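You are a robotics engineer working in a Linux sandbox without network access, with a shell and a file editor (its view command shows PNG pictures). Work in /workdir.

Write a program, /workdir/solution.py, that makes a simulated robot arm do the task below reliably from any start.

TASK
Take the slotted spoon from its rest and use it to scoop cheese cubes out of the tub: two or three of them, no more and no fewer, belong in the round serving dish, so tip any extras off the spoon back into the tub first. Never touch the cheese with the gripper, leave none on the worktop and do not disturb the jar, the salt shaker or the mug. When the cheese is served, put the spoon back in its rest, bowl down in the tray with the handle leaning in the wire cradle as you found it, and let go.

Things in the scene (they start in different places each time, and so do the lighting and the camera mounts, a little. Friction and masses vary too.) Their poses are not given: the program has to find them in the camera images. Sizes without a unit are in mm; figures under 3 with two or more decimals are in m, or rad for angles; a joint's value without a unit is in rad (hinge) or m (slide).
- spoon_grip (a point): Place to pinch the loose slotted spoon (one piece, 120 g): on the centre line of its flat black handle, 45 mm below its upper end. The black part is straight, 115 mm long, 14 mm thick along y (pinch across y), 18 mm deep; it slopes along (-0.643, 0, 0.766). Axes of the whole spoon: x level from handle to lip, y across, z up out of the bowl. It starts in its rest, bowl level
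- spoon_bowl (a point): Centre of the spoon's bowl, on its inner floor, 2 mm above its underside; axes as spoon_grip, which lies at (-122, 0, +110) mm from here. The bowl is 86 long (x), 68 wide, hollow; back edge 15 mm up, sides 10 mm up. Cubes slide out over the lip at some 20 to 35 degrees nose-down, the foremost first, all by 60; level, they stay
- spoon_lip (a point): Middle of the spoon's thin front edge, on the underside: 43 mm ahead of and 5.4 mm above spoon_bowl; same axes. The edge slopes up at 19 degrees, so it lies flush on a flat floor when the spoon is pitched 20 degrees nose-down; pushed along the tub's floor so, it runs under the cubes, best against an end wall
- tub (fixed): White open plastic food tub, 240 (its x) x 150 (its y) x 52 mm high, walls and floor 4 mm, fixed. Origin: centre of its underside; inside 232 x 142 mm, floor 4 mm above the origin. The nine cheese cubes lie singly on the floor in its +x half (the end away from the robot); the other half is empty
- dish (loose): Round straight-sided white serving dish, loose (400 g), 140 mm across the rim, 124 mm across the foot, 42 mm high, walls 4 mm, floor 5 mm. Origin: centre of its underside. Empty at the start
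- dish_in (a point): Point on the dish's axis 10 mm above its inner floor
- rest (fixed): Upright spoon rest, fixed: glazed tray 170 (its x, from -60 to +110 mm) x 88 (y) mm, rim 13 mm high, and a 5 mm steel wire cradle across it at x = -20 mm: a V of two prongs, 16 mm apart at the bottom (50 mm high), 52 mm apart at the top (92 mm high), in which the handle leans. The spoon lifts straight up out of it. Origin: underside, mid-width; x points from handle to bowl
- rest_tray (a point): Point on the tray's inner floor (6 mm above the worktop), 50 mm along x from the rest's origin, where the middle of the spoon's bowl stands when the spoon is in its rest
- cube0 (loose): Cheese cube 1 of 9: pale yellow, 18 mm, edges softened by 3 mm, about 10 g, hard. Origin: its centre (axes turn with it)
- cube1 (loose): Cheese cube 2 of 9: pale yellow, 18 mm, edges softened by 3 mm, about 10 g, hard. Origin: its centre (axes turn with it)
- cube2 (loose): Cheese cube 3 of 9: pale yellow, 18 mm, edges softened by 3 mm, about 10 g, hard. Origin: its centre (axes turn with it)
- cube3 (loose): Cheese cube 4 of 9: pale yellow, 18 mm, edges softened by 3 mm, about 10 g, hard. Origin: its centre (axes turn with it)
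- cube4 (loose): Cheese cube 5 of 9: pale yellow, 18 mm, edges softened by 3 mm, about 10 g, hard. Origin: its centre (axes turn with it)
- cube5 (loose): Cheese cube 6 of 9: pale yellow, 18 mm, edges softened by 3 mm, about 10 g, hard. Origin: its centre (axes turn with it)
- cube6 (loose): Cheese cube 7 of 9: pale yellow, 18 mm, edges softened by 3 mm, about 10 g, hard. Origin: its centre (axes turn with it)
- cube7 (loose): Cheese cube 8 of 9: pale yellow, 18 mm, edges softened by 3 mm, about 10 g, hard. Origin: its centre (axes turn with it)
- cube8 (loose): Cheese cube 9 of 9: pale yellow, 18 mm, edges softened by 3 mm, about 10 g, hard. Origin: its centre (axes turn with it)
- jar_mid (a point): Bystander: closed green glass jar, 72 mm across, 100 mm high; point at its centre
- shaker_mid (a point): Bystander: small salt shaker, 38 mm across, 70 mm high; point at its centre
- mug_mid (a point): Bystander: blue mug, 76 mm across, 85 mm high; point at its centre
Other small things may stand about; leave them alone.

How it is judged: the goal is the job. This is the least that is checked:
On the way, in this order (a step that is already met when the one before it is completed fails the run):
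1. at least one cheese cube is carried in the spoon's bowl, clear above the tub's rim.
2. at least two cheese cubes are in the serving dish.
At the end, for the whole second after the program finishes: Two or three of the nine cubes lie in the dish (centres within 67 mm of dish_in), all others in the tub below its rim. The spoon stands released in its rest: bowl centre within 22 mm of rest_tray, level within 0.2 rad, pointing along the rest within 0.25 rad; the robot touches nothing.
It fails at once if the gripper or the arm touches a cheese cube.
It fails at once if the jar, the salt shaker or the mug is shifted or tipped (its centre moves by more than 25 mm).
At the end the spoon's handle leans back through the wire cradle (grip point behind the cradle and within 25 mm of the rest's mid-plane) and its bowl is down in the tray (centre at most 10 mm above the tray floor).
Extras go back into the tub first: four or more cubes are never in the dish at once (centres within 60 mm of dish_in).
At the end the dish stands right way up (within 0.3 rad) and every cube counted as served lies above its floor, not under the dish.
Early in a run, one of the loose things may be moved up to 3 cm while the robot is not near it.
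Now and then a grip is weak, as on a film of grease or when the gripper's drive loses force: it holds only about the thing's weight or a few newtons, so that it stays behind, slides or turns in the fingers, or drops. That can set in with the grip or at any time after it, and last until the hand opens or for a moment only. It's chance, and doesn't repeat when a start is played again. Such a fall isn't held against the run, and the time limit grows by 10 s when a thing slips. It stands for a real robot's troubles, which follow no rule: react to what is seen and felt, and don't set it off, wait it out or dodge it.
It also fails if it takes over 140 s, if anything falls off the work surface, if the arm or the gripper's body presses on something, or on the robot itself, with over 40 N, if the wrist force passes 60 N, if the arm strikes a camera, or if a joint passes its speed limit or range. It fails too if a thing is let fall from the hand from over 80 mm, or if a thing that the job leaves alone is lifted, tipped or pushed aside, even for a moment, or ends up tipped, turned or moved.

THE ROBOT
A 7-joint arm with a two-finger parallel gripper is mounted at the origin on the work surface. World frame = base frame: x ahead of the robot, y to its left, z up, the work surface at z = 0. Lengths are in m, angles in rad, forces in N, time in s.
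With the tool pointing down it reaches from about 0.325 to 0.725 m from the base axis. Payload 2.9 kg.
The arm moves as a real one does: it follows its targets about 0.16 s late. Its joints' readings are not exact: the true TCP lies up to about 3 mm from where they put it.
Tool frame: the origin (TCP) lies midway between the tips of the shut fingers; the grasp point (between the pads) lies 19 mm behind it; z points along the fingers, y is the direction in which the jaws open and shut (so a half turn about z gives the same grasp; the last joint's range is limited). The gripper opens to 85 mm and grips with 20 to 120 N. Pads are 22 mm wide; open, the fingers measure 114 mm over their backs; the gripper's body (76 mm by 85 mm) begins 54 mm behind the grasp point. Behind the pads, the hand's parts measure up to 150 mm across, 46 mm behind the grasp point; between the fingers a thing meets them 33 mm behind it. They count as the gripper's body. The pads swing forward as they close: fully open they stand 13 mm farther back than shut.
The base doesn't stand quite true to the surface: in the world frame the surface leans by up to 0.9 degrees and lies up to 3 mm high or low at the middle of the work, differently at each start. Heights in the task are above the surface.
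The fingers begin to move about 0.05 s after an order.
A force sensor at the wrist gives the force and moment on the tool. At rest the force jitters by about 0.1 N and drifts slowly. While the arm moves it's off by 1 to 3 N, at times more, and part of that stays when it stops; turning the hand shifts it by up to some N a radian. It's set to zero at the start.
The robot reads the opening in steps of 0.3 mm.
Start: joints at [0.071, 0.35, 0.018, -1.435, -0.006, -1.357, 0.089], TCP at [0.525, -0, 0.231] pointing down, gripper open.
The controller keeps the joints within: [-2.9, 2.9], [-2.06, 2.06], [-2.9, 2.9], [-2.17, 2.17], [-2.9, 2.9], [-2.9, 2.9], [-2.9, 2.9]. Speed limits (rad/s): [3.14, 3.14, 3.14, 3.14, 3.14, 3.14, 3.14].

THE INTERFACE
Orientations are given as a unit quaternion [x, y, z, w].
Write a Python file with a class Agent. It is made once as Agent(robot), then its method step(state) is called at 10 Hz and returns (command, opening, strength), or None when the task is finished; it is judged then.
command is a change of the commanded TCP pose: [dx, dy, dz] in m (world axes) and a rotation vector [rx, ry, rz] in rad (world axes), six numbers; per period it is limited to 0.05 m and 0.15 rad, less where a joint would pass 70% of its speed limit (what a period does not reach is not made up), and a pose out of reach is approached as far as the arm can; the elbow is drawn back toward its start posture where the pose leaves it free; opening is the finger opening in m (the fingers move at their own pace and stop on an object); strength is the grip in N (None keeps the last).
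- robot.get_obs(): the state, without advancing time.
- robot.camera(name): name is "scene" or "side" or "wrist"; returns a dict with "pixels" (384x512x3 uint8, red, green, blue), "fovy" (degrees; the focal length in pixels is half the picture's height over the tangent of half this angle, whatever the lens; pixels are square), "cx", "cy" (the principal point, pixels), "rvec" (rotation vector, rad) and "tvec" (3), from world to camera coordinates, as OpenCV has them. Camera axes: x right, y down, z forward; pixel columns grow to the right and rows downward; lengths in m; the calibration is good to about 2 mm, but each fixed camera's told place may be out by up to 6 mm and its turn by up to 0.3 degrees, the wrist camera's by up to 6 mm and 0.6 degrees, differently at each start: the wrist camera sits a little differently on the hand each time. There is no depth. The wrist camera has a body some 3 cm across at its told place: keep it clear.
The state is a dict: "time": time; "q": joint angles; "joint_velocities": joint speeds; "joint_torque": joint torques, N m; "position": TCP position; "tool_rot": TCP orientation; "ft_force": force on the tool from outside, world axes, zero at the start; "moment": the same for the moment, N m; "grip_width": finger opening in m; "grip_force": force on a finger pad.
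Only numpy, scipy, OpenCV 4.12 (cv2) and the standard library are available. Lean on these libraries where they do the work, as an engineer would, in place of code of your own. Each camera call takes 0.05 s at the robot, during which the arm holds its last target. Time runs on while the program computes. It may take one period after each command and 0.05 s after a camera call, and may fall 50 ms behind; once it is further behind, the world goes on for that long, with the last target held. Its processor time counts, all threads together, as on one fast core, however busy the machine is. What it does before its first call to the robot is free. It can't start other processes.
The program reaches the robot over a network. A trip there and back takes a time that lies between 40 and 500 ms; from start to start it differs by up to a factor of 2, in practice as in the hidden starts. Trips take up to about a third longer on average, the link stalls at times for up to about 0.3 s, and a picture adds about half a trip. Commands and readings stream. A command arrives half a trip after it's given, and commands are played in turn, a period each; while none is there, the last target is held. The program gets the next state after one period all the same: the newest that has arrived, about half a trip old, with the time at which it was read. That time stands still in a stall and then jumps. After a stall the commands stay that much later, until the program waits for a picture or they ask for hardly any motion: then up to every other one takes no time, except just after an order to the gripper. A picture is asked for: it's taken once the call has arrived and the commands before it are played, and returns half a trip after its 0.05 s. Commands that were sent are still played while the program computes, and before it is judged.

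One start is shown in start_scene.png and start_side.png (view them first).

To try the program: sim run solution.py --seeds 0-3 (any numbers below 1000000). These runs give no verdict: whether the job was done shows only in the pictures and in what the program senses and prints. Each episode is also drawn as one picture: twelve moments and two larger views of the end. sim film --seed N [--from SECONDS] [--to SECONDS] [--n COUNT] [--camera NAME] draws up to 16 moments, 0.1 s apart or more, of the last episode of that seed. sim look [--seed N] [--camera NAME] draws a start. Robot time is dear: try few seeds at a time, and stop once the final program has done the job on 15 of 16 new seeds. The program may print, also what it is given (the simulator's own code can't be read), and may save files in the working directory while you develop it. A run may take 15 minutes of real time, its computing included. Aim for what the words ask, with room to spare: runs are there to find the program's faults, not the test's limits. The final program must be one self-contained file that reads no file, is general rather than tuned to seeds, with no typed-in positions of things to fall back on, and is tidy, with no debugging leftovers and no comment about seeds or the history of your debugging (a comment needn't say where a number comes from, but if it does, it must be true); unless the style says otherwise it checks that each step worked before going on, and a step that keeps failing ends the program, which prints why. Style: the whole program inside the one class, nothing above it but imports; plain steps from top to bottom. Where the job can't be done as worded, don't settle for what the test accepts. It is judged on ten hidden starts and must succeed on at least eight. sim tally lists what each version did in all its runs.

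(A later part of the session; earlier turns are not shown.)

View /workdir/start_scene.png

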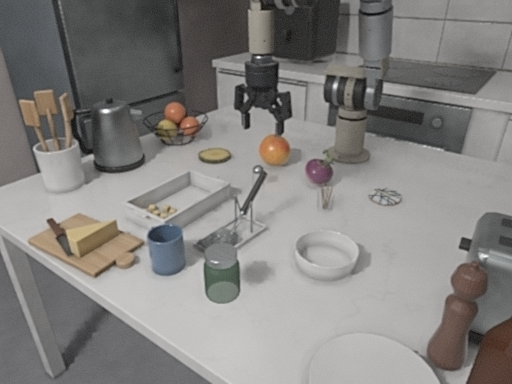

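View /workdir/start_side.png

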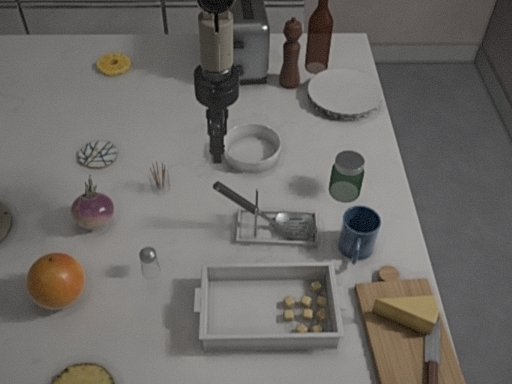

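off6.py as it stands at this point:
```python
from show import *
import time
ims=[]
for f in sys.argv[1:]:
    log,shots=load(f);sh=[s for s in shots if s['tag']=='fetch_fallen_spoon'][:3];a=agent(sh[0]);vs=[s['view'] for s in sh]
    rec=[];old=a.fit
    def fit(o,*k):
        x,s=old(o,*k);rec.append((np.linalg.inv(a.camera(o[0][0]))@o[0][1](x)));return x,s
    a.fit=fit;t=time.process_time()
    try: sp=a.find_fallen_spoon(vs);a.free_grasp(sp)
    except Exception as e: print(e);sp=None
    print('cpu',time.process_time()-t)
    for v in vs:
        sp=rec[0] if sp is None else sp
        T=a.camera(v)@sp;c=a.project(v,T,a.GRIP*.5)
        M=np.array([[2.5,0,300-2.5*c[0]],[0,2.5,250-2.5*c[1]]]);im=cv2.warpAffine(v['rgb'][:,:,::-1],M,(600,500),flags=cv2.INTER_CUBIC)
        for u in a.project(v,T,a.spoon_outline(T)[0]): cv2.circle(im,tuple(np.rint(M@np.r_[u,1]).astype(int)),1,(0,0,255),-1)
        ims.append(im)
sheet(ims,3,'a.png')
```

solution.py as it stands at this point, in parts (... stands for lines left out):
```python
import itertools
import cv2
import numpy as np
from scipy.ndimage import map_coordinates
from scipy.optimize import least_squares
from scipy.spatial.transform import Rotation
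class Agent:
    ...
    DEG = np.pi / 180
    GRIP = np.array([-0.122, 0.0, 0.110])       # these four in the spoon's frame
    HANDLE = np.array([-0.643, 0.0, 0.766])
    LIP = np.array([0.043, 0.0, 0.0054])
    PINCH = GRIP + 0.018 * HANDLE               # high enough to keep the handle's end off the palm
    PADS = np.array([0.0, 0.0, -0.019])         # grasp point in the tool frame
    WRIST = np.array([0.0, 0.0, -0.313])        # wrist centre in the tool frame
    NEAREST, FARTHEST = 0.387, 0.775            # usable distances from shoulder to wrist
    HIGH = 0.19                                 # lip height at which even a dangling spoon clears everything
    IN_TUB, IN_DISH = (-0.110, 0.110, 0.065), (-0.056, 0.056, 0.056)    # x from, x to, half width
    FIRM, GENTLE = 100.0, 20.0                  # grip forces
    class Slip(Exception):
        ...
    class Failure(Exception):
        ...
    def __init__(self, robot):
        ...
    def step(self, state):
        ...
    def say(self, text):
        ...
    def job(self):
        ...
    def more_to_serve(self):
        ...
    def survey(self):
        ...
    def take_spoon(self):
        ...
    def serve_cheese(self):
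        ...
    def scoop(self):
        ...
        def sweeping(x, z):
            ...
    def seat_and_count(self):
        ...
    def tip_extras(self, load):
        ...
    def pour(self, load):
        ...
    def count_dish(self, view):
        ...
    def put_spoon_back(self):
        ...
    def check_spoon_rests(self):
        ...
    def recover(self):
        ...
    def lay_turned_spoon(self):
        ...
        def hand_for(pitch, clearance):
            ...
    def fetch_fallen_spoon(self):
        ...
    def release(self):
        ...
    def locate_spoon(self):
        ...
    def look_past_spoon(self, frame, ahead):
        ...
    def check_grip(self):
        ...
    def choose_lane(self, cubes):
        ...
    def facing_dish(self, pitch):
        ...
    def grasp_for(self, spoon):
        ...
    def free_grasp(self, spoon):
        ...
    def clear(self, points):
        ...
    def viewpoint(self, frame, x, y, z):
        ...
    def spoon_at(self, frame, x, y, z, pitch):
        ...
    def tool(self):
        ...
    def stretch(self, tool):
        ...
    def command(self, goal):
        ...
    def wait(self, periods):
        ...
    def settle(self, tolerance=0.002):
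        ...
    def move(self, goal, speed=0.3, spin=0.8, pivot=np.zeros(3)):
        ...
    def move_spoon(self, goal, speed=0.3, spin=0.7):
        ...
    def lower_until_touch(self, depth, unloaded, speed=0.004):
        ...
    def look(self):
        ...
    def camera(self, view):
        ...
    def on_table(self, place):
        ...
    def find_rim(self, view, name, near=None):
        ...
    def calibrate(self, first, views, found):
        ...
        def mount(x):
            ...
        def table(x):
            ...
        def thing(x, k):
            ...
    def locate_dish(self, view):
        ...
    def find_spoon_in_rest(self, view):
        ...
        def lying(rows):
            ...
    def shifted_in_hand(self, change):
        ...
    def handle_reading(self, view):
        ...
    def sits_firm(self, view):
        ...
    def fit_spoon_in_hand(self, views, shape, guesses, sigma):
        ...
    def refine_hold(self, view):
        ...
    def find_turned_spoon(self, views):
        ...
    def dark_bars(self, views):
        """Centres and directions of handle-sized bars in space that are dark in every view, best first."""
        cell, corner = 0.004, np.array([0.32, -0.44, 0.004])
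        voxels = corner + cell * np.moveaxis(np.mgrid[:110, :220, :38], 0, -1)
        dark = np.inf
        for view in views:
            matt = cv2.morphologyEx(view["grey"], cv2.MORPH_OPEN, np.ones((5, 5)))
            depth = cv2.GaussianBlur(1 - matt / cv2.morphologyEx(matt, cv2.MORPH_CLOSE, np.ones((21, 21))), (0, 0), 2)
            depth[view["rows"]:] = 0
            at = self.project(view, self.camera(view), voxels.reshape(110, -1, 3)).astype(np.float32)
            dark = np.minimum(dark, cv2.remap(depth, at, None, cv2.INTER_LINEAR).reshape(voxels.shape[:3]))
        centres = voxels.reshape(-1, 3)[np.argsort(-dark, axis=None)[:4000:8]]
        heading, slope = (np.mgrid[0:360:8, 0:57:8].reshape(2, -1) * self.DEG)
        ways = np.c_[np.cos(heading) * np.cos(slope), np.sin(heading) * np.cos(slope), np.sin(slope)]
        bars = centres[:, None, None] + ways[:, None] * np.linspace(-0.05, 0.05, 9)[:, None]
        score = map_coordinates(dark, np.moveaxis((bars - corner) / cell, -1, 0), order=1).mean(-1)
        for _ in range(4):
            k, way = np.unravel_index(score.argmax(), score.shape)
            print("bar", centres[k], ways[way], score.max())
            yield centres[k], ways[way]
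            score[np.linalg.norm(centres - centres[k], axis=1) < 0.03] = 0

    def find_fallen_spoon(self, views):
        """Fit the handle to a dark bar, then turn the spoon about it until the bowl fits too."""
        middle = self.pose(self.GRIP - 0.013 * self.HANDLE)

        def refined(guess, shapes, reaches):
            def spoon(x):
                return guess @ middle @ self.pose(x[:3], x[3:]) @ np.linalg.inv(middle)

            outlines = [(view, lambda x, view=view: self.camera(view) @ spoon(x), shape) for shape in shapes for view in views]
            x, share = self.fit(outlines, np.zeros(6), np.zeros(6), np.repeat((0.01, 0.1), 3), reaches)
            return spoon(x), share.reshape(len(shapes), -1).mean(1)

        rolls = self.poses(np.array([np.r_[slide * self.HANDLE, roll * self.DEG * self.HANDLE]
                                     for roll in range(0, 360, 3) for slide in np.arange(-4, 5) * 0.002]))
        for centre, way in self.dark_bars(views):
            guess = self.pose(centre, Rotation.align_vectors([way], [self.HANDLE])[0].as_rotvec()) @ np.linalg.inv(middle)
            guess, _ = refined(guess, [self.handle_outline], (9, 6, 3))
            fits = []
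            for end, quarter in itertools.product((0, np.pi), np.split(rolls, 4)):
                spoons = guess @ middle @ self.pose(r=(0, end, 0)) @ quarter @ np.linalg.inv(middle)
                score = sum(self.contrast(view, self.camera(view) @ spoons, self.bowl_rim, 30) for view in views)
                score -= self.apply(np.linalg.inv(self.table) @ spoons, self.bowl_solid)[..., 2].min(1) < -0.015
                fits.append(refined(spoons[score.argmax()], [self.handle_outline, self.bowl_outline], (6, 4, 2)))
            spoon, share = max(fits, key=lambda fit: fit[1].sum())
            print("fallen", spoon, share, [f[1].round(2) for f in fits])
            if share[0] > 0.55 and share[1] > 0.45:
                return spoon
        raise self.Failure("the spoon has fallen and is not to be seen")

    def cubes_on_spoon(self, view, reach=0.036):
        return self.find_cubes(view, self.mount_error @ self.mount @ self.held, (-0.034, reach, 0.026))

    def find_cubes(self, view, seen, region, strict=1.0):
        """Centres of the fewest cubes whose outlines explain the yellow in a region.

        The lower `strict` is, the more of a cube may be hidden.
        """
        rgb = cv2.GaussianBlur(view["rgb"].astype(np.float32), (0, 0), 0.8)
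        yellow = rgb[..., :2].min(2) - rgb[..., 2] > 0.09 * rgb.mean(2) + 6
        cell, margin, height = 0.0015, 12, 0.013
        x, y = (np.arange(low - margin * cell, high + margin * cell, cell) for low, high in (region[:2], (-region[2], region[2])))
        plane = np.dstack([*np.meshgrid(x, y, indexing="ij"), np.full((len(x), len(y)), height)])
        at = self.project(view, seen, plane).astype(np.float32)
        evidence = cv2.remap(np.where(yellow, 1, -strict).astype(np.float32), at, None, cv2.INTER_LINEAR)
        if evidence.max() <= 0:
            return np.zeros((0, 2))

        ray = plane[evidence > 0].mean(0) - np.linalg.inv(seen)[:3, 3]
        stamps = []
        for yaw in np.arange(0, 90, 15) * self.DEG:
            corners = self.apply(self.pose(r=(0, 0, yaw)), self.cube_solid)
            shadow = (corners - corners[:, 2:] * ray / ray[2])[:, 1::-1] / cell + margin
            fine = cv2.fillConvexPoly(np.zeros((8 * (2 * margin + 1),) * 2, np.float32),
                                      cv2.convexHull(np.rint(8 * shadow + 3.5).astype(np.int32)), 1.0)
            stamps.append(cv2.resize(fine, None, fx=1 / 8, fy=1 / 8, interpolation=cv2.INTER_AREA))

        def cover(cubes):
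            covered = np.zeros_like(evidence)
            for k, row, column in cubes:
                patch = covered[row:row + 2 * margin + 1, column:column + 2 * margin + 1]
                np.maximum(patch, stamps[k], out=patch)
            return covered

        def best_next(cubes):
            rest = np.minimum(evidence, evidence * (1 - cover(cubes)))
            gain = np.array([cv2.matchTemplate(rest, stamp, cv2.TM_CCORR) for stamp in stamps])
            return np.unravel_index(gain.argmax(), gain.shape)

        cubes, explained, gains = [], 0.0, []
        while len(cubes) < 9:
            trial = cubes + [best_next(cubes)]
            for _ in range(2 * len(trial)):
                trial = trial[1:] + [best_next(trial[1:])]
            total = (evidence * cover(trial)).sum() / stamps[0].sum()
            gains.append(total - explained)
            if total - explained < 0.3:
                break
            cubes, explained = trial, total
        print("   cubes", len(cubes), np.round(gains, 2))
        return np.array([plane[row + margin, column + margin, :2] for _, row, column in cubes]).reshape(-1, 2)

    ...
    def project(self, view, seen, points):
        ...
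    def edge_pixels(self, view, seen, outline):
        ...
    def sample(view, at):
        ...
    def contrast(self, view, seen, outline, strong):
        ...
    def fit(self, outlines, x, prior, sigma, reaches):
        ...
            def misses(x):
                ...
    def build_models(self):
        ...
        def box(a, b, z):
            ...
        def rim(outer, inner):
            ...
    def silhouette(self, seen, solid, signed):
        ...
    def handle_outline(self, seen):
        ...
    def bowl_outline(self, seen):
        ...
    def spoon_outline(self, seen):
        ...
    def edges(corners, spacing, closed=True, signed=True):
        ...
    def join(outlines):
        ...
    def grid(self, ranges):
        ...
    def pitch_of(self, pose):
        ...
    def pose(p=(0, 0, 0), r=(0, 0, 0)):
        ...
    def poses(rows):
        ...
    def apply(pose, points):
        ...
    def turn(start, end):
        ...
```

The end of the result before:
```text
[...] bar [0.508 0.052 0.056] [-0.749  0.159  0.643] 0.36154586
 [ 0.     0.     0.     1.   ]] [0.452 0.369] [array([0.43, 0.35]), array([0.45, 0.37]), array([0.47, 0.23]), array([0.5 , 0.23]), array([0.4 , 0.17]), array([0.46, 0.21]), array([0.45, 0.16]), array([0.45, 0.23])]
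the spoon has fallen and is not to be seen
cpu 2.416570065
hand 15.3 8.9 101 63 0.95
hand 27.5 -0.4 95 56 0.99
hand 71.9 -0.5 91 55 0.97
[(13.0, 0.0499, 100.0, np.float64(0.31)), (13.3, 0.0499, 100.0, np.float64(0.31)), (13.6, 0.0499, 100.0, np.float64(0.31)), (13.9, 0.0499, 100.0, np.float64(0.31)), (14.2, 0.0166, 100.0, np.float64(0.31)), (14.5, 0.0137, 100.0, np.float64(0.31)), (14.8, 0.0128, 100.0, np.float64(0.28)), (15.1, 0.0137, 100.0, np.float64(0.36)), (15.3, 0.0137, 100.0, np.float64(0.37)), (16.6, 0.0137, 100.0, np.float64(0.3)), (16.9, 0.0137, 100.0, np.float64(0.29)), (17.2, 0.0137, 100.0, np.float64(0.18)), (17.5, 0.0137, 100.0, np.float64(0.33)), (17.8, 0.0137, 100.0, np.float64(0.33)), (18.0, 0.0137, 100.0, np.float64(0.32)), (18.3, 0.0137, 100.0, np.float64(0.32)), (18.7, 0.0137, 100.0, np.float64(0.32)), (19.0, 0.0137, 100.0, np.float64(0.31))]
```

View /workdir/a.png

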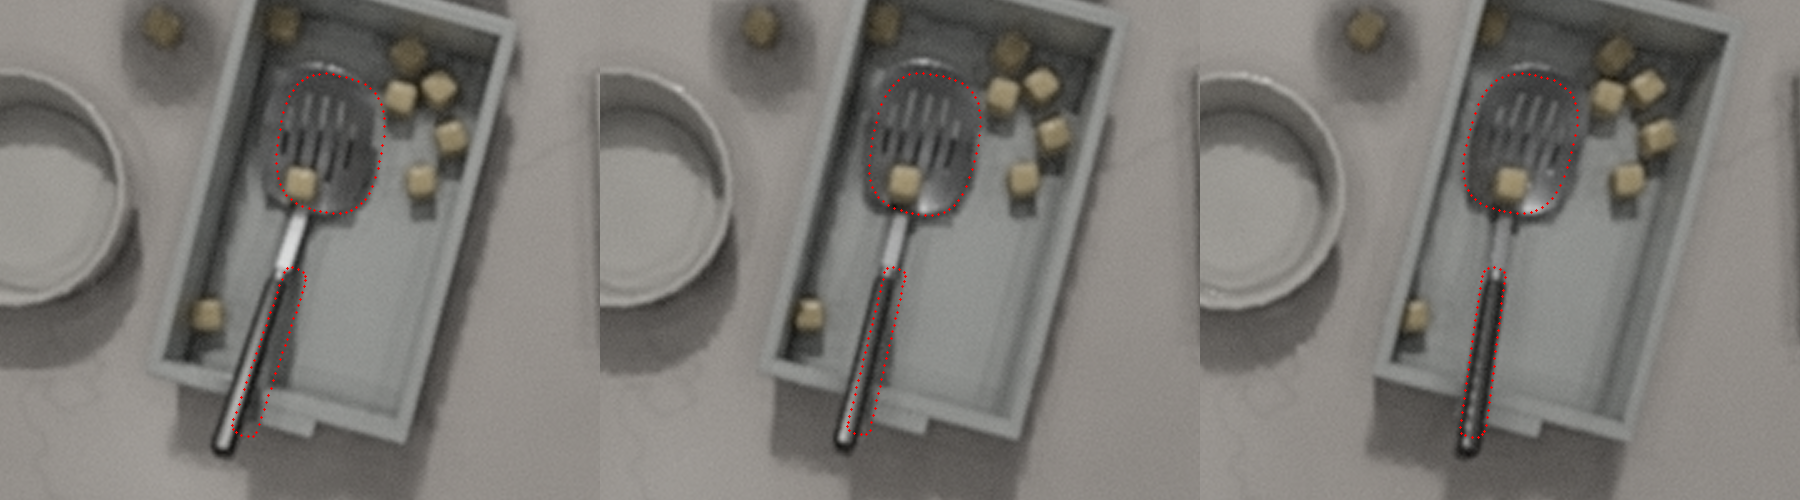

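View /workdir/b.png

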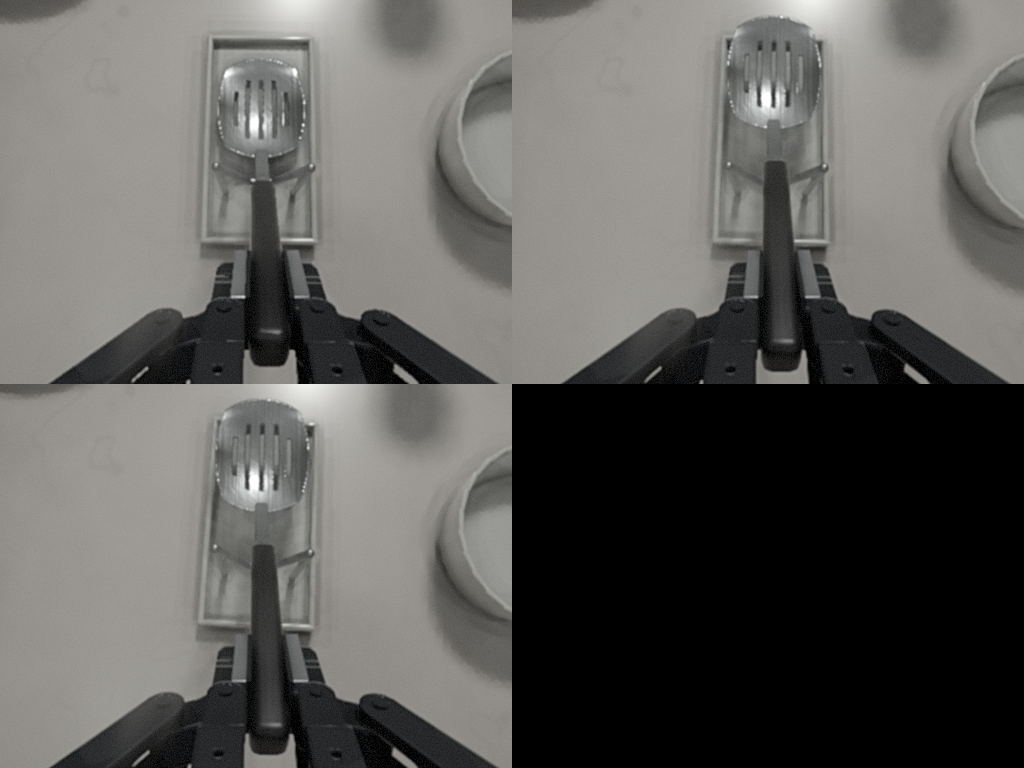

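```bash
cd /workdir; python3 - <<'E'
s=open('solution.py').read()
def sub(a,b,new):
    global s
    i=s.index(a);j=s.index(b,i);s=s[:i]+new+s[j:]
def rep(a,b):
    global s
    assert s.count(a)==1,(a,s.count(a));s=s.replace(a,b)
sub("    def find_fallen_spoon(","    def cubes_on_spoon(",'''    def find_fallen_spoon(self, views):
        """Fit the handle to a dark bar, then turn the spoon about it until the bowl fits too."""
        bar_to_spoon = np.linalg.inv(self.pose(self.GRIP - 0.013 * self.HANDLE, (0, -40 * self.DEG, 0)))

        def likeliest(bars, shape):
            spoons = bars @ bar_to_spoon
            score = sum(self.contrast(view, self.camera(view) @ spoons, shape(self.camera(view) @ spoons[len(bars) // 2]), 30)
                        for view in views)
            return bars[score.argmax()]

        def fitted(bar, shapes):
            outlines = [(view, lambda x, view=view: self.camera(view) @ bar @ self.pose(x[:3], x[3:]) @ bar_to_spoon, shape)
                        for shape in shapes for view in views]
            x, share = self.fit(outlines, np.zeros(6), np.zeros(6), np.repeat((0.01, 0.1), 3), (6, 4, 2))
            return bar @ self.pose(x[:3], x[3:]), share.reshape(len(shapes), -1).mean(1)

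        nearby = self.poses(self.grid(np.s_[-21:22:3, -21:22:3, :1, -15:16:5, -15:16:5, :1]))
        rolls = [self.poses(self.grid(np.s_[:1, :1, -12:13:2, :1, :1, roll:roll + 90:3])) for roll in range(0, 360, 90)]
        for centre, way in self.dark_bars(views):
            bar = self.pose(centre, Rotation.align_vectors([way], [(0, 0, 1)])[0].as_rotvec())
            bar, _ = fitted(likeliest(bar @ nearby, self.handle_outline), [self.handle_outline])
            fits = [fitted(likeliest(bar @ self.pose(r=(0, end, 0)) @ quarter, lambda _: self.bowl_rim),
                           [self.handle_outline, self.bowl_outline]) for end in (0, np.pi) for quarter in rolls]
            bar, share = max(fits, key=lambda fit: fit[1].sum())
            print("fallen", bar @ bar_to_spoon, share, [f[1].round(2) for f in fits])
            if share[0] > 0.65 and share[1] > 0.45:
                return bar @ bar_to_spoon
        raise self.Failure("the spoon has fallen and is not to be seen")

''')
rep("np.ones((5, 5))","np.ones((7, 7))")
open('solution.py','w').write(s)
E
python3 off6.py 2212328 2203040 2202007 2207552| grep -E "bar|cpu|spoon|\[array"
```

View /workdir/a.png

```text
bar [0.516 0.048 0.044] [-0.83   0.176  0.53 ] 0.42715916
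 [ 0.     0.     0.     1.   ]] [0.911 0.554] [array([0.76, 0.5 ]), array([0.92, 0.46]), array([0.85, 0.38]), array([0.91, 0.55]), array([0.55, 0.3 ]), array([0.49, 0.22]), array([0.9 , 0.19]), array([0.55, 0.2 ])]
cpu 1.198879428
bar [ 0.648 -0.164  0.044] [-0.592  0.757  0.276] 0.60787815
 [ 0.     0.     0.     1.   ]] [0.887 0.716] [array([0.55, 0.3 ]), array([0.49, 0.4 ]), array([0.45, 0.52]), array([0.89, 0.72]), array([0.75, 0.38]), array([0.51, 0.36]), array([0.55, 0.26]), array([0.52, 0.23])]
cpu 1.1166709949999998
bar [0.472 0.04  0.056] [-0.911  0.064  0.407] 0.33421552
 [ 0.     0.     0.     1.   ]] [0.958 0.738] [array([0.96, 0.74]), array([0.96, 0.41]), array([0.54, 0.4 ]), array([0.64, 0.48]), array([0.74, 0.02]), array([0.77, 0.04]), array([0.79, 0.03]), array([0.78, 0.  ])]
cpu 1.032663963
bar [ 0.712 -0.376  0.044] [-0.335  0.579  0.743] 0.53519374
 [ 0.     0.     0.     1.   ]] [0.619 0.274] [array([0.53, 0.19]), array([0.54, 0.19]), array([0.53, 0.26]), array([0.53, 0.19]), array([0.58, 0.26]), array([0.54, 0.19]), array([0.62, 0.27]), array([0.57, 0.31])]
bar [ 0.716 -0.372  0.008] [ 0.309 -0.951  0.   ] 0.51853335
 [ 0.     0.     0.     1.   ]] [0.56  0.351] [array([0.51, 0.27]), array([0.57, 0.3 ]), array([0.46, 0.35]), array([0.56, 0.35]), array([0.42, 0.15]), array([0.49, 0.13]), array([0.55, 0.18]), array([0.54, 0.15])]
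bar [ 0.7   -0.348  0.036] [-0.424  0.734  0.53 ] 0.45502
 [ 0.     0.     0.     1.   ]] [0.595 0.22 ] [array([0.62, 0.15]), array([0.52, 0.15]), array([0.45, 0.19]), array([0.58, 0.22]), array([0.5, 0.2]), array([0.6 , 0.18]), array([0.58, 0.19]), array([0.6 , 0.22])]
bar [ 0.696 -0.352  0.072] [-0.344  0.441  0.829] 0.4522423
 [ 0.     0.     0.     1.   ]] [0.577 0.287] [array([0.4 , 0.18]), array([0.55, 0.18]), array([0.58, 0.2 ]), array([0.48, 0.16]), array([0.55, 0.24]), array([0.45, 0.3 ]), array([0.58, 0.29]), array([0.52, 0.24])]
the spoon has fallen and is not to be seen
cpu 3.3776190489999998
```

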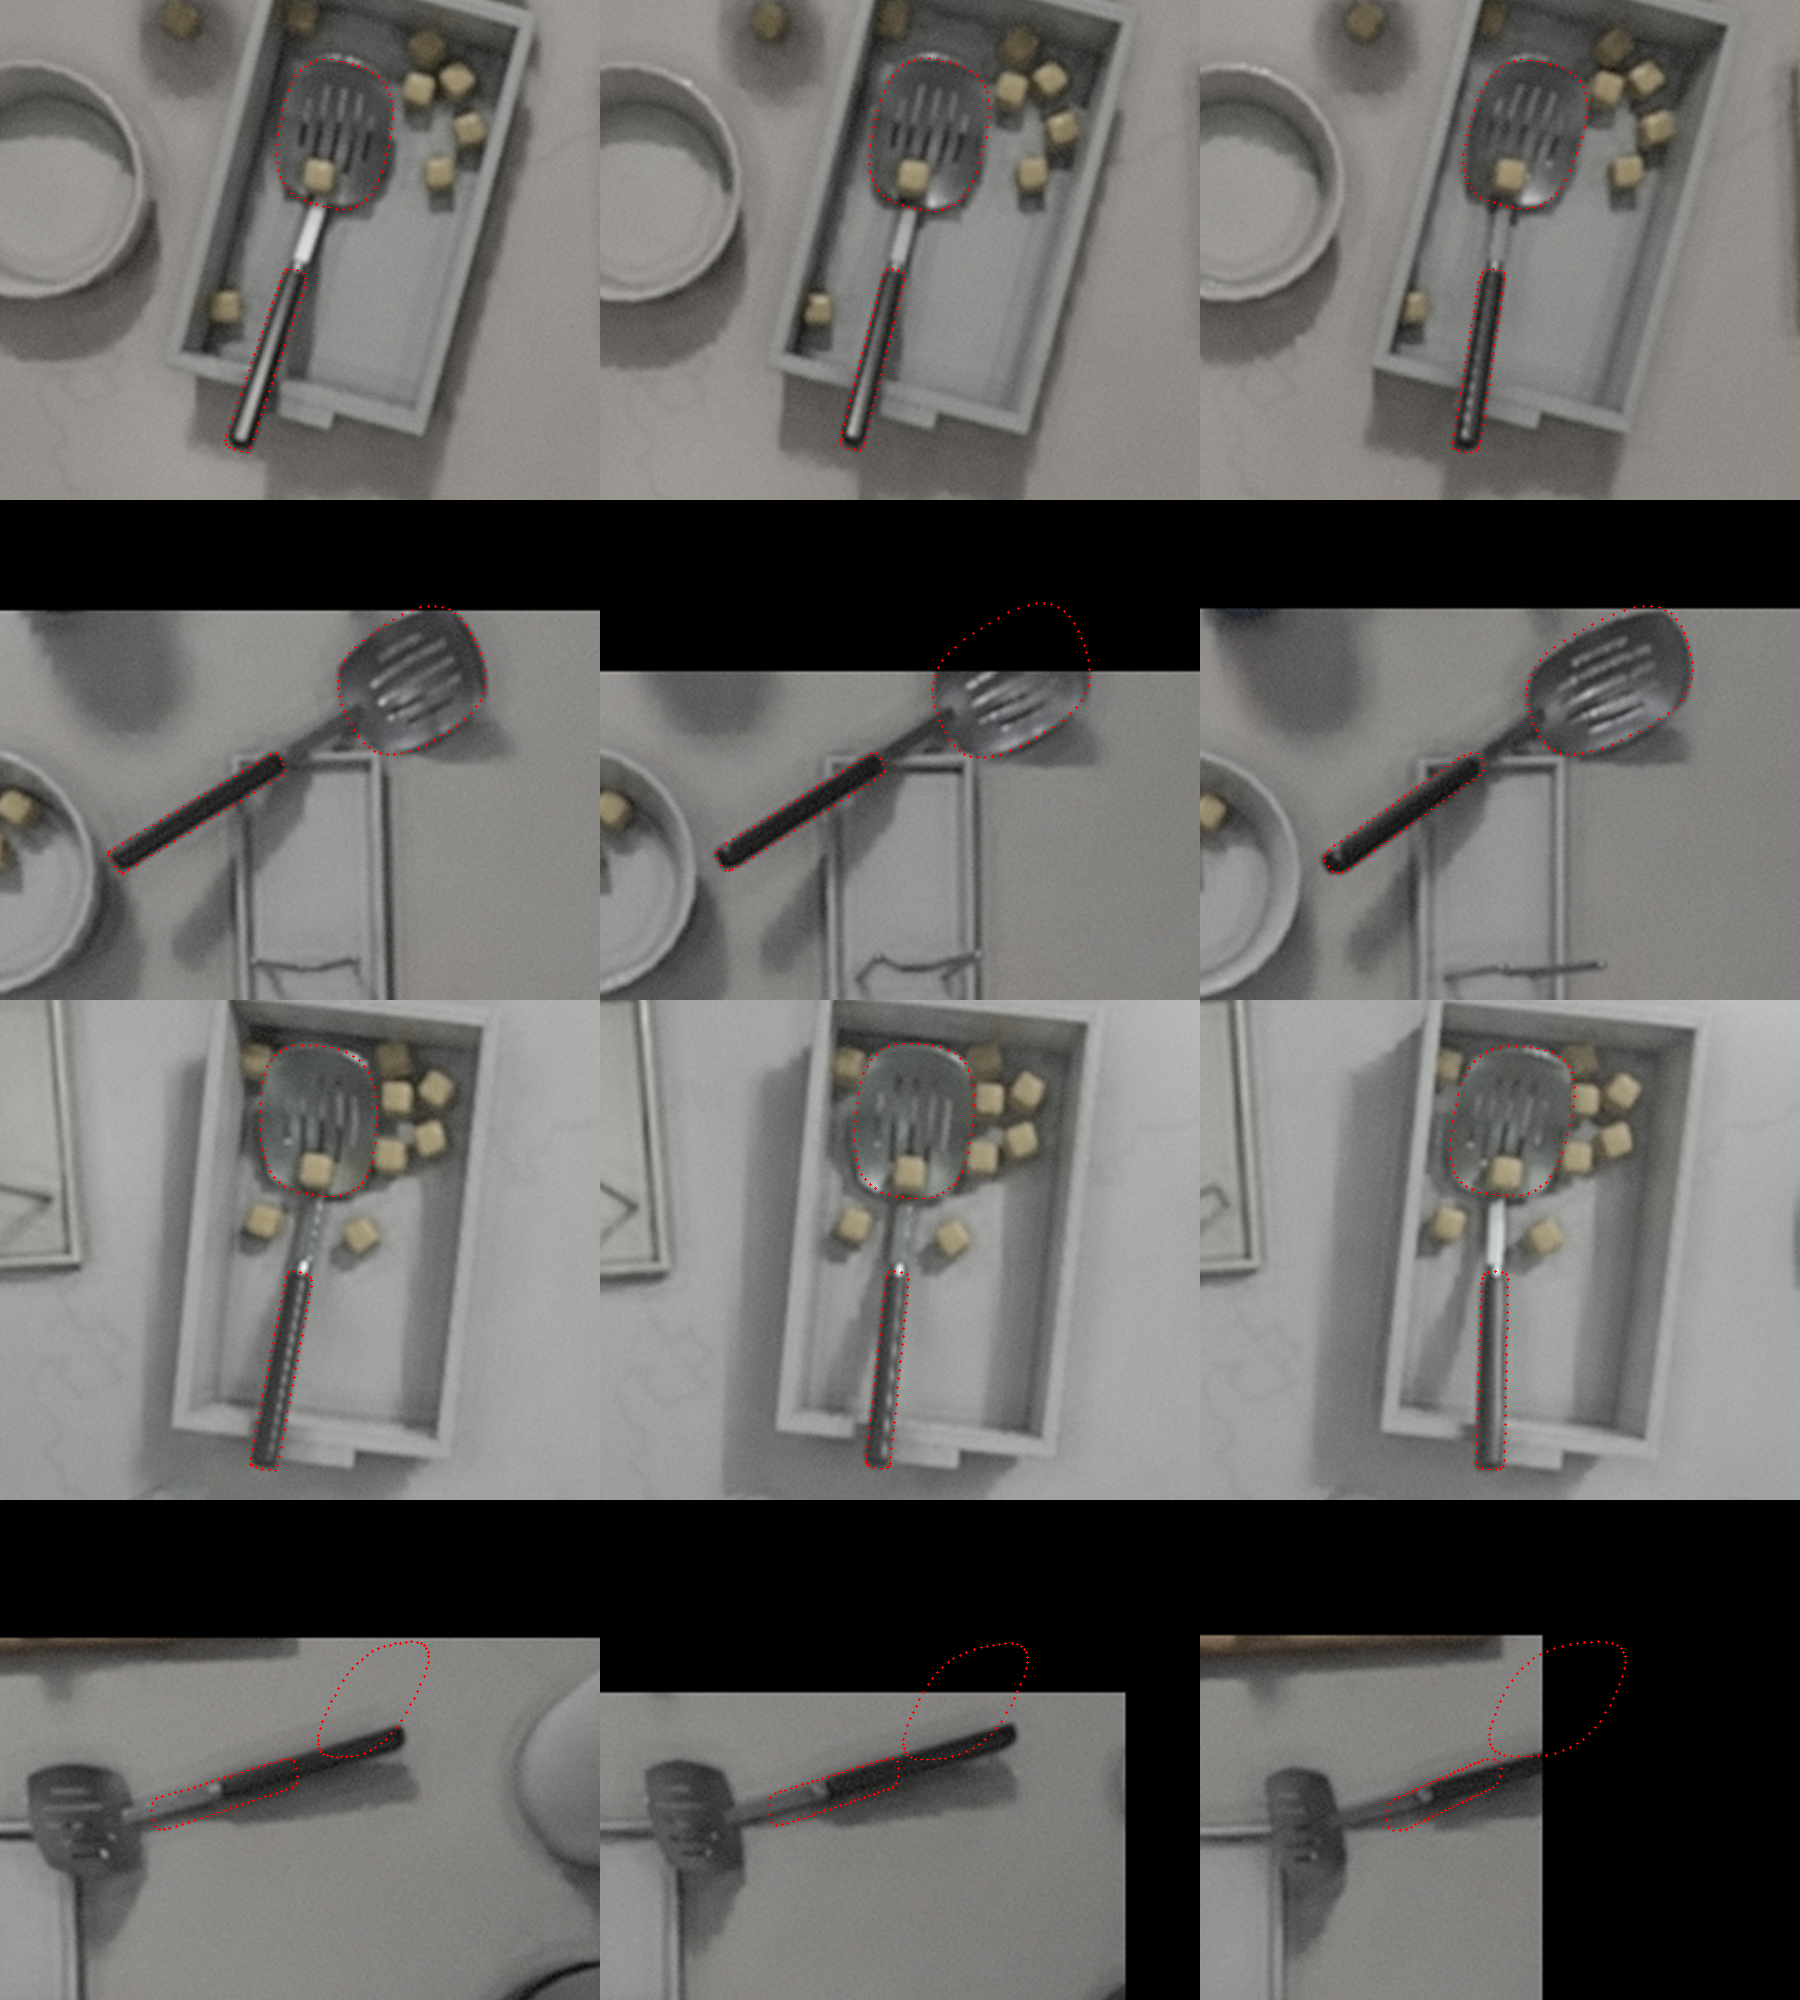

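```bash
cd /workdir; cp solution.py verbose.py; python3 - <<'E'
import re
L=[l for l in open('solution.py') if not (l.strip().startswith('print(') and 'text}' not in l)]
s=''.join(L)
s=s.replace("cubes, explained, gains = [], 0.0, []","cubes, explained = [], 0.0").replace("            gains.append(total - explained)\n","")
open('solution.py','w').write(s)
E
sed -n 1,470p solution.py; awk 'length>125' solution.py | wc -l
```

```text
import itertools

import cv2
import numpy as np
from scipy.ndimage import map_coordinates
from scipy.optimize import least_squares
from scipy.spatial.transform import Rotation


class Agent:
    """Serves two or three cheese cubes with the slotted spoon and puts the spoon back.

    The job is a generator that yields one motion command per control period.
    Poses are 4x4 matrices, lengths are in m; a spoon's pitch is in degrees, nose-down.
    """

    DEG = np.pi / 180
    GRIP = np.array([-0.122, 0.0, 0.110])       # these four in the spoon's frame
    HANDLE = np.array([-0.643, 0.0, 0.766])
    LIP = np.array([0.043, 0.0, 0.0054])
    PINCH = GRIP + 0.018 * HANDLE               # high enough to keep the handle's end off the palm
    PADS = np.array([0.0, 0.0, -0.019])         # grasp point in the tool frame
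    WRIST = np.array([0.0, 0.0, -0.313])        # wrist centre in the tool frame
    NEAREST, FARTHEST = 0.387, 0.775            # usable distances from shoulder to wrist
    HIGH = 0.19                                 # lip height at which even a dangling spoon clears everything
    IN_TUB, IN_DISH = (-0.110, 0.110, 0.065), (-0.056, 0.056, 0.056)    # x from, x to, half width
    FIRM, GENTLE = 100.0, 20.0                  # grip forces

    class Slip(Exception):
        """The spoon has moved in the fingers or left them."""

    class Failure(Exception):
        """The job cannot be finished."""

    def __init__(self, robot):
        self.robot = robot
        self.opening, self.strength = 0.085, self.FIRM
        self.mount_error, self.table = np.eye(4), np.eye(4)
        self.deadline = 139.0
        self.grip = "none"                      # on the spoon: "none", "firm" or "unsure"
        self.served, self.room = 0, 3           # cubes seen in the dish, and how many more it may take
        self.on_the_way = 0                     # cubes taken to the dish but not yet counted in it
        self.lane = 0.0
        self.build_models()
        self.steps = self.job()

    def step(self, state):
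        self.state = state
        try:
            if state["time"] > self.deadline:
                raise self.Failure("out of time")
            if self.grip != "none" and state["grip_width"] < 0.007:
                self.grip = "none"
                command = self.steps.throw(self.Slip("the spoon has left the fingers"))
            elif self.grip == "firm" and state["grip_force"] < 10:
                self.grip = "unsure"
                command = self.steps.throw(self.Slip("the grip has lost its force"))
            else:
                command = next(self.steps)
            return command, self.opening, self.strength
        except StopIteration:
            return None
        except self.Failure as reason:
            self.say(f"stopped: {reason}")
            return None

    def say(self, text):
        print(f"{self.state['time']:5.1f} s: {text}")

    # ------------------------------------------------------------------ the job

    def job(self):
        yield from self.survey()
        for attempt in range(5):
            try:
                if attempt:
                    yield from self.recover()
                if self.more_to_serve():
                    yield from self.take_spoon()
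                    yield from self.serve_cheese()
                    yield from self.put_spoon_back()
                yield from self.check_spoon_rests()
                break
            except self.Slip as what:
                self.say(what)
                self.deadline = 149.0
        else:
            raise self.Failure("the spoon keeps slipping")
        if self.served not in (2, 3):
            raise self.Failure(f"the spoon is back, but the dish holds {self.served} cubes")
        self.say(f"done: {self.served} cubes served, spoon back in its rest")

    def more_to_serve(self):
        return self.served < 2 and self.state["time"] < self.deadline - 37

    def survey(self):
        """Find tub, rest and dish, and how the wrist camera and the worktop really lie."""
        self.target = self.tool()
        first = self.look()
        self.mount = first["told"] @ self.tool()
        for height in (0.37, 0.41, 0.33):
            yield from self.move(self.viewpoint(np.eye(4), 0.50, 0, height))
            yield from self.wait(5)
            views = [self.look()]
            found = {name: self.find_rim(views[0], name) for name in self.rims}
            self.state = self.robot.get_obs()
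            self.target = self.tool()
            if any(place is None for place in found.values()):
                continue
            for name in ("tub", "rest"):
                yield from self.move(self.viewpoint(self.on_table(found[name]), -0.07, 0, 0.27))
                yield from self.wait(3)
                views.append(self.look())
            if self.calibrate(first, views, found):
                return
        raise self.Failure("cannot make out the tub, the rest and the dish")

    def take_spoon(self):
        """Pinch the handle, and check after a short lift that the spoon has come along."""
        for _ in range(4):
            self.opening, self.strength = 0.05, self.GENTLE
            self.home = yield from self.locate_spoon()
            grasp = self.grasp_for(self.home)
            yield from self.move(grasp, speed=0.1)
            yield from self.settle(0.0012)
            self.opening = 0.0
            yield from self.wait(8)
            self.strength = self.FIRM
            yield from self.wait(3)
            self.held, self.reading = np.linalg.inv(self.tool()) @ self.home, 0.0
            if 0.010 < self.state["grip_width"] < 0.016:
                yield from self.move(self.pose((0, 0, 0.025)) @ grasp, speed=0.06)
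                yield from self.wait(3)
                view = self.look()
                reading = self.handle_reading(view)
                if self.state["grip_width"] > 0.010 and reading is not None and abs(reading) < 3.5:
                    self.grip, self.reading = "firm", reading
                    yield from self.move_spoon(self.spoon_at(self.rest, 0.13, 0, self.HIGH, 0))
                    return
                self.strength = self.GENTLE
                yield from self.lower_until_touch(0.025, self.state["ft_force"][2], speed=0.01)
            self.say("the grip did not hold, trying again")
            yield from self.release()
        raise self.Failure("cannot get a grip on the spoon")

    def serve_cheese(self):
        load = 0
        for _ in range(6):
            if not load and not self.more_to_serve():
                return
            if not load:
                load = yield from self.scoop()
            load = yield from self.tip_extras(load)
            if load:
                load = yield from self.pour(load)

    def scoop(self):
        """Push the spoon along the tub's floor to the end wall and lift; returns the cubes caught."""
        view = yield from self.look_past_spoon(self.tub, 0.065)
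        if len(self.cubes_on_spoon(view)):
            return (yield from self.seat_and_count())
        self.lane, start = self.choose_lane(self.find_cubes(view, self.camera(view) @ self.tub, self.IN_TUB, strict=0.4))

        def sweeping(x, z):
            """Near the back wall the spoon has to stand steeper to fit in."""
            return self.spoon_at(self.tub, x, self.lane, z, np.interp(x, (-0.06, -0.02), (42, 20)))

        yield from self.move_spoon(sweeping(start, 0.125))
        yield from self.move_spoon(sweeping(start, 0.07))
        yield from self.settle()
        self.check_grip()
        unloaded = self.state["ft_force"][2]
        yield from self.move_spoon(sweeping(start, 0.011), speed=0.08)
        touched = yield from self.lower_until_touch(0.016, unloaded)
        height = self.apply(np.linalg.inv(self.tub) @ self.tool() @ self.held, self.LIP)[2]
        if not touched or height > 0.011:
            self.say("the lip did not come down on the tub's floor")
            yield from self.move_spoon(self.spoon_at(self.tub, start, self.lane, self.HIGH, 10))
            return 0

        yield from self.wait(6)
        for x in np.r_[np.arange(start, -0.02, 0.0012), np.arange(max(start, -0.02), 0.095, 0.0035),
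                       np.linspace(0.096, 0.113, 9), [0.113] * 6]:
            height += 0.001 * np.interp(self.state["ft_force"][2] - unloaded, (0, 2, 4, 14), (-0.08, -0.02, 0, 0.13))
            yield self.command(sweeping(x, height) @ np.linalg.inv(self.held))
        yield from self.move_spoon(self.spoon_at(self.tub, 0.111, self.lane, height + 0.022, 0), spin=0.35)
        return (yield from self.seat_and_count())

    def seat_and_count(self):
        """Raise the nose so that the cubes slide back into the hollow of the bowl, and count them."""
        yield from self.move_spoon(self.spoon_at(self.tub, 0.085, 0.6 * self.lane, 0.13, -12), speed=0.12, spin=0.4)
        yield from self.wait(5)
        load = len(self.cubes_on_spoon(self.check_grip()))
        self.say(f"{load} on the spoon")
        return load

    def tip_extras(self, load):
        """Tilt over the tub a little at a time until no more are left than the dish may take."""
        for _ in range(3):
            if load <= self.room:
                return load
            yield from self.move_spoon(self.spoon_at(self.tub, 0.05, 0.6 * self.lane, 0.036, 14), speed=0.12)
            for pitch in np.arange(17, 50, 1.5):
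                yield from self.move_spoon(self.spoon_at(self.tub, 0.05, 0.6 * self.lane, 0.034, pitch))
                yield from self.wait(2)
                if len(self.cubes_on_spoon(self.look())) <= self.room:
                    break
            yield from self.move_spoon(self.spoon_at(self.tub, 0.05, 0.6 * self.lane, 0.045, 8), spin=1.0)
            load = yield from self.seat_and_count()
        if load > self.room:
            raise self.Failure("the extra cubes will not come off the spoon")
        return load

    def pour(self, load):
        """Carry the cubes to the dish, count them once more, slide them in; returns those still on the spoon."""
        self.on_the_way = load
        yield from self.move_spoon(self.spoon_at(self.tub, 0.075, 0.6 * self.lane, 0.155, -2))
        yield from self.move_spoon(self.spoon_at(self.dish, 0.03, 0, 0.155, 0), speed=0.25)
        yield from self.settle(0.003)
        view = self.check_grip()
        load = len(self.cubes_on_spoon(view))
        if load > self.room:
            self.on_the_way = 0
            return max(load, (yield from self.seat_and_count()))
        if load < self.on_the_way:
            self.say(f"only {load} of the {self.on_the_way} cubes have come along")
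        self.on_the_way = max(load, self.on_the_way)
        self.locate_dish(view)
        dish = self.facing_dish(45)
        yield from self.move_spoon(self.spoon_at(dish, 0.015, 0, 0.07, 6), speed=0.15)
        yield from self.move_spoon(self.spoon_at(dish, 0.012, 0, 0.034, 18), speed=0.08)
        for pitch in (45, 60):
            dish = self.facing_dish(pitch)
            yield from self.move_spoon(self.spoon_at(dish, -0.015, 0, 0.032, pitch), spin=0.35)
            yield from self.wait(6)
            if len(self.cubes_on_spoon(self.look(), reach=0.028)) == 0:
                break
        yield from self.move_spoon(self.spoon_at(dish, -0.015, 0, 0.07, pitch))
        yield from self.move_spoon(self.spoon_at(dish, 0.0, 0, self.HIGH, 10), spin=0.9)
        view = yield from self.look_past_spoon(self.dish, 0.03)
        self.count_dish(view)
        return len(self.cubes_on_spoon(view))

    def count_dish(self, view):
        """One cube may lie hidden under another, so the room left is reckoned with care."""
        self.served = len(self.find_cubes(view, self.camera(view) @ self.dish, self.IN_DISH))
        expected, self.on_the_way = 3 - self.room + self.on_the_way, 0
        self.room = 3 - np.clip(expected, self.served, self.served + (self.served > 0))
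        self.say(f"{self.served} in the dish" + ("" if self.served == expected else f", {expected} expected"))

    def put_spoon_back(self):
        """Lower the spoon to where it was found, feeling for anything in the way, and let go."""
        yield from self.move_spoon(self.spoon_at(self.rest, 0.12, 0, self.HIGH, 0))
        self.check_grip()
        yield from self.move_spoon(self.pose((0, 0, 0.06)) @ self.home)
        yield from self.settle()
        self.check_grip()
        unloaded = self.state["ft_force"][2]
        yield from self.move_spoon(self.pose((0, 0, 0.006)) @ self.home, speed=0.06)
        yield from self.lower_until_touch(0.0055, unloaded)
        yield from self.release()

    def check_spoon_rests(self):
        spoon = yield from self.locate_spoon()
        offset = np.linalg.inv(self.rest) @ spoon
        bowl = offset[:3, 3] - (0.05, 0, 0.006)
        if np.linalg.norm(bowl) > 0.021 or offset[2, 2] < np.cos(0.19):
            raise self.Slip("the spoon lies askew in its rest")

    def recover(self):
        """After a slip, get the spoon back into its rest and see what has become of the cheese."""
        pads = self.apply(self.target, self.PADS)
        yield from self.move(self.pose((0, 0, max(0.32 - pads[2], 0))) @ self.target, speed=0.15)
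        if self.grip == "unsure":
            yield from self.lay_turned_spoon()
        else:
            yield from self.fetch_fallen_spoon()
        if self.on_the_way:
            yield from self.move(self.viewpoint(self.dish, -0.08, 0, 0.27))
            yield from self.settle(0.003)
            view = self.look()
            self.locate_dish(view)
            self.count_dish(view)

    def lay_turned_spoon(self):
        """Stand the spoon on its lip in the tray and let it pivot in the fingers back into the cradle."""
        views = []
        for x in (-0.07, 0.02):
            hand = self.rest @ self.pose((x, 0, 0.31), (0, -20 * self.DEG, 0)) @ self.pose(r=(np.pi, 0, 0))
            yield from self.move(hand, speed=0.2)
            yield from self.settle()
            views.append(self.look())
        self.find_turned_spoon(views)
        pinch = self.apply(np.linalg.inv(self.held), self.PADS)
        first, last = (self.pitch_of(np.linalg.inv(self.rest) @ spoon) for spoon in (hand @ self.held, self.home))
        along = np.linspace(-0.043, 0.043, 21)
        underside = np.c_[along, 0 * along, 0.0074 * (along / 0.043) ** 2 - 0.002]

        def hand_for(pitch, clearance):
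            spoon = self.pose((np.interp(pitch, (last, 20), (0.105, 0.085)), 0, 0), (0, pitch * self.DEG, 0)) @ self.pose(-self.LIP)
            spoon[2, 3] += 0.006 + clearance - self.apply(spoon, underside)[:, 2].min()
            return self.pose(self.apply(self.rest @ spoon, pinch) - self.apply(hand, self.PADS)) @ hand

        yield from self.move(hand_for(first, 0.09))
        unloaded = self.state["ft_force"][2]
        yield from self.move(hand_for(first, 0.012), speed=0.1)
        self.strength = self.GENTLE
        yield from self.lower_until_touch(0.018, unloaded, speed=0.008)
        for pitch in np.linspace(first, last, int(abs(first - last) / 1.5) + 2):
            yield self.command(hand_for(pitch, 0.0))
        yield from self.wait(4)
        yield from self.release()

    def fetch_fallen_spoon(self):
        """Find the spoon wherever it lies, pick it up as it allows and set it in its rest."""
        self.opening = 0.085
        middle, views = np.clip(self.target[1, 3], -0.2, 0.2), []
        for aside in (-0.1, 0, 0.1):
            yield from self.move(self.viewpoint(np.eye(4), 0.46 + 0.3 * abs(aside), middle + aside, 0.43))
            yield from self.wait(4)
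            views.append(self.look())
        spoon = self.find_fallen_spoon(views)
        if np.linalg.norm(spoon[:3, 3] - self.home[:3, 3]) < 0.007 and np.linalg.norm(self.turn(spoon, self.home)) < 0.08:
            return
        grasp, self.held = self.free_grasp(spoon)
        self.opening, self.strength = 0.032, self.GENTLE
        yield from self.move(self.pose((0, 0, 0.1)) @ grasp @ self.pose((0, 0, -0.06)))
        yield from self.move(grasp @ self.pose((0, 0, -0.06)))
        yield from self.settle()
        yield from self.move(grasp, speed=0.06)
        yield from self.settle()
        self.opening = 0.0
        yield from self.wait(8)
        self.strength, self.grip = self.FIRM, "unsure"
        yield from self.move(self.pose((0, 0, 0.17)) @ grasp, speed=0.12)
        yield from self.move_spoon(self.pose((0.02, 0, 0.13)) @ self.home, speed=0.2)
        yield from self.move_spoon(self.pose((0, 0, 0.06)) @ self.home)
        yield from self.settle()
        unloaded = self.state["ft_force"][2]
        yield from self.move_spoon(self.pose((0, 0, 0.018)) @ self.home, speed=0.05)
        yield from self.lower_until_touch(0.028, unloaded, speed=0.006)
        yield from self.release()
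        yield from self.move(self.pose((0, 0, 0.06)) @ self.target)

    # ------------------------------------------------------------------ shared steps

    def release(self):
        self.grip = "none"
        self.opening = 0.05
        yield from self.wait(9)
        if self.state["grip_width"] < 0.02:
            yield from self.wait(10)
        yield from self.move(self.target @ self.pose((0, 0, -0.075)), speed=0.15)

    def locate_spoon(self):
        """Pose of the spoon in its rest, seen from just above the handle."""
        for aside in (0, 0.04):
            yield from self.move(self.grasp_for(self.home) @ self.pose((0, aside, -0.085)))
            yield from self.settle()
            spoon = self.find_spoon_in_rest(self.look())
            if spoon is not None:
                return spoon
        raise self.Slip("the spoon does not lie in its rest")

    def look_past_spoon(self, frame, ahead):
        """A picture into the tub or the dish, with the spoon held to one side of it."""
        here = self.apply(np.linalg.inv(frame) @ self.target @ self.held, self.LIP)
        side = np.sign(here[1]) if abs(here[1]) > 0.1 else np.sign(self.rest[1, 3] - frame[1, 3])
        yield from self.move_spoon(self.spoon_at(frame, ahead, 0.135 * side, self.HIGH, 0))
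        yield from self.wait(3)
        view = self.check_grip()
        self.refine_hold(view)
        return view

    def check_grip(self):
        """Take a wrist picture, make sure the spoon sits as it did, and hand the picture on."""
        view = self.look()
        if not self.sits_firm(view):
            self.grip = "unsure"
            raise self.Slip("the spoon has turned in the fingers")
        return view

    def choose_lane(self, cubes):
        """The line along the tub most likely to catch the number wanted, and a free place to start on it."""
        if len(cubes) == 0:
            raise self.Failure("no cheese to be seen in the tub")
        options = []
        for lane, start in itertools.product(np.linspace(-0.031, 0.031, 32), np.arange(-0.06, 0.061, 0.01)):
            ahead, aside = cubes[:, 0] - start, np.abs(cubes[:, 1] - lane)
            odds = np.array([1.0])
            for chance in 1 / (1 + np.exp((aside[ahead > 0] - 0.026) / 0.003)):
                odds = np.convolve(odds, (1 - chance, chance))
            catch = np.arange(len(odds))
            worth = np.select([catch == 0, self.served + catch < 2, catch <= self.room], [0.0, 0.4, 1.0], 0.4)
            beneath = (aside < 0.046) & (-0.075 < ahead) & (ahead < 0.019)
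            options.append((odds @ worth - beneath.sum() + 0.1 * start - 0.15 * (start < -0.025), lane, start))
        return max(options)[1:]

    def facing_dish(self, pitch):
        """The dish's frame, turned just enough for a pour at this pitch to be within reach."""
        for yaw in sorted(np.arange(-80, 81, 5) * self.DEG, key=abs):
            dish = self.dish @ self.pose(r=(0, 0, yaw))
            if self.stretch(self.spoon_at(dish, -0.015, 0, 0.07, pitch) @ np.linalg.inv(self.held)) < self.FARTHEST:
                return dish
        raise self.Failure("the dish is out of reach")

    def grasp_for(self, spoon):
        """Tool pose on the handle, leaning back so that the wrist camera sees the whole bowl."""
        for lean in np.arange(21, 9, -1) * self.DEG:
            grasp = spoon @ self.pose(self.PINCH, (0, -lean, 0)) @ self.pose(r=(np.pi, 0, 0)) @ self.pose(-self.PADS)
            if self.stretch(grasp) > self.NEAREST:
                break
        return grasp

    def free_grasp(self, spoon):
        """The most upright grasp on a fallen spoon that keeps the hand clear; also the spoon's pose in the hand."""
        hand = np.array([(a * x, b * y, z) for a in (-1, 0, 1) for b in (-1, 1)
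                         for x, y, z in ((0.011, 0.016, 0), (0.011, 0.024, 0), (0.014, 0.036, -0.03), (0.02, 0.066, -0.065))])
        end = self.GRIP + 0.045 * self.HANDLE
        options = []
        for along, lean, roll in itertools.product((0.018, 0, -0.015), range(-55, 21, 5), (0, -15, 15, -30, 30)):
            pinch = self.pose(self.GRIP + along * self.HANDLE)
            hold = self.pose(r=(0, -lean * self.DEG, 0)) @ self.pose(r=(np.pi, 0, 0)) @ self.pose(-self.PADS)
            grasp, held = spoon @ pinch @ self.pose(r=roll * self.DEG * self.HANDLE) @ hold, np.linalg.inv(pinch @ hold)
            if (grasp[2, 2] < -0.6 and self.NEAREST < self.stretch(grasp) < self.FARTHEST
                    and self.apply(held, end)[2] > -0.048 and self.clear(self.apply(grasp, hand))):
                options.append((abs(roll) * 0.02 + grasp[2, 2], grasp, held))
        if not options:
            raise self.Failure("the spoon has fallen so that it cannot be picked up")
        return min(options, key=lambda option: option[0])[1:]

    def clear(self, points):
        """Whether points keep above the worktop, the tub with its cheese, the dish and the rest."""
        tub, dish, rest = (self.apply(np.linalg.inv(frame), points) for frame in (self.tub, self.dish, self.rest))
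        floor = np.select([(np.abs(tub[:, :2]) < (0.108, 0.063)).all(1), (np.abs(tub[:, :2]) < (0.14, 0.085)).all(1),
                           np.linalg.norm(dish[:, :2], axis=1) < 0.076,
                           (np.abs(rest[:, :2] + (0.02, 0)) < (0.01, 0.04)).all(1),
                           (np.abs(rest[:, :2] - (0.025, 0)) < (0.09, 0.05)).all(1)],
                          [0.03, 0.055, 0.045, 0.097, 0.016], 0.003)
        return (tub[:, 2] > floor).all()

    def viewpoint(self, frame, x, y, z):
        return frame @ self.pose((x, y, z), (0, -15 * self.DEG, 0)) @ self.pose(r=(np.pi, 0, 0))

    def spoon_at(self, frame, x, y, z, pitch):
        """Pose of the spoon with its lip at a point of a frame, pointing along that frame's x."""
        return frame @ self.pose((x, y, z), (0, pitch * self.DEG, 0)) @ self.pose(-self.LIP)

    # ------------------------------------------------------------------ motion

    def tool(self):
        return self.pose(self.state["position"], Rotation.from_quat(self.state["tool_rot"]).as_rotvec())

    def stretch(self, tool):
        """Distance from the shoulder to the wrist."""
        return np.linalg.norm(self.apply(tool, self.WRIST) - (0, 0, 0.228))

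    def command(self, goal):
        change = np.r_[goal[:3, 3] - self.target[:3, 3], self.turn(self.target, goal)]
        self.target = goal
        return change

    def wait(self, periods):
        for _ in range(periods):
            yield np.zeros(6)

    def settle(self, tolerance=0.002):
        """Wait for the arm to reach its target; if it does not, make up what was lost on the way."""
        for _ in range(3):
            for _ in range(18):
7
```

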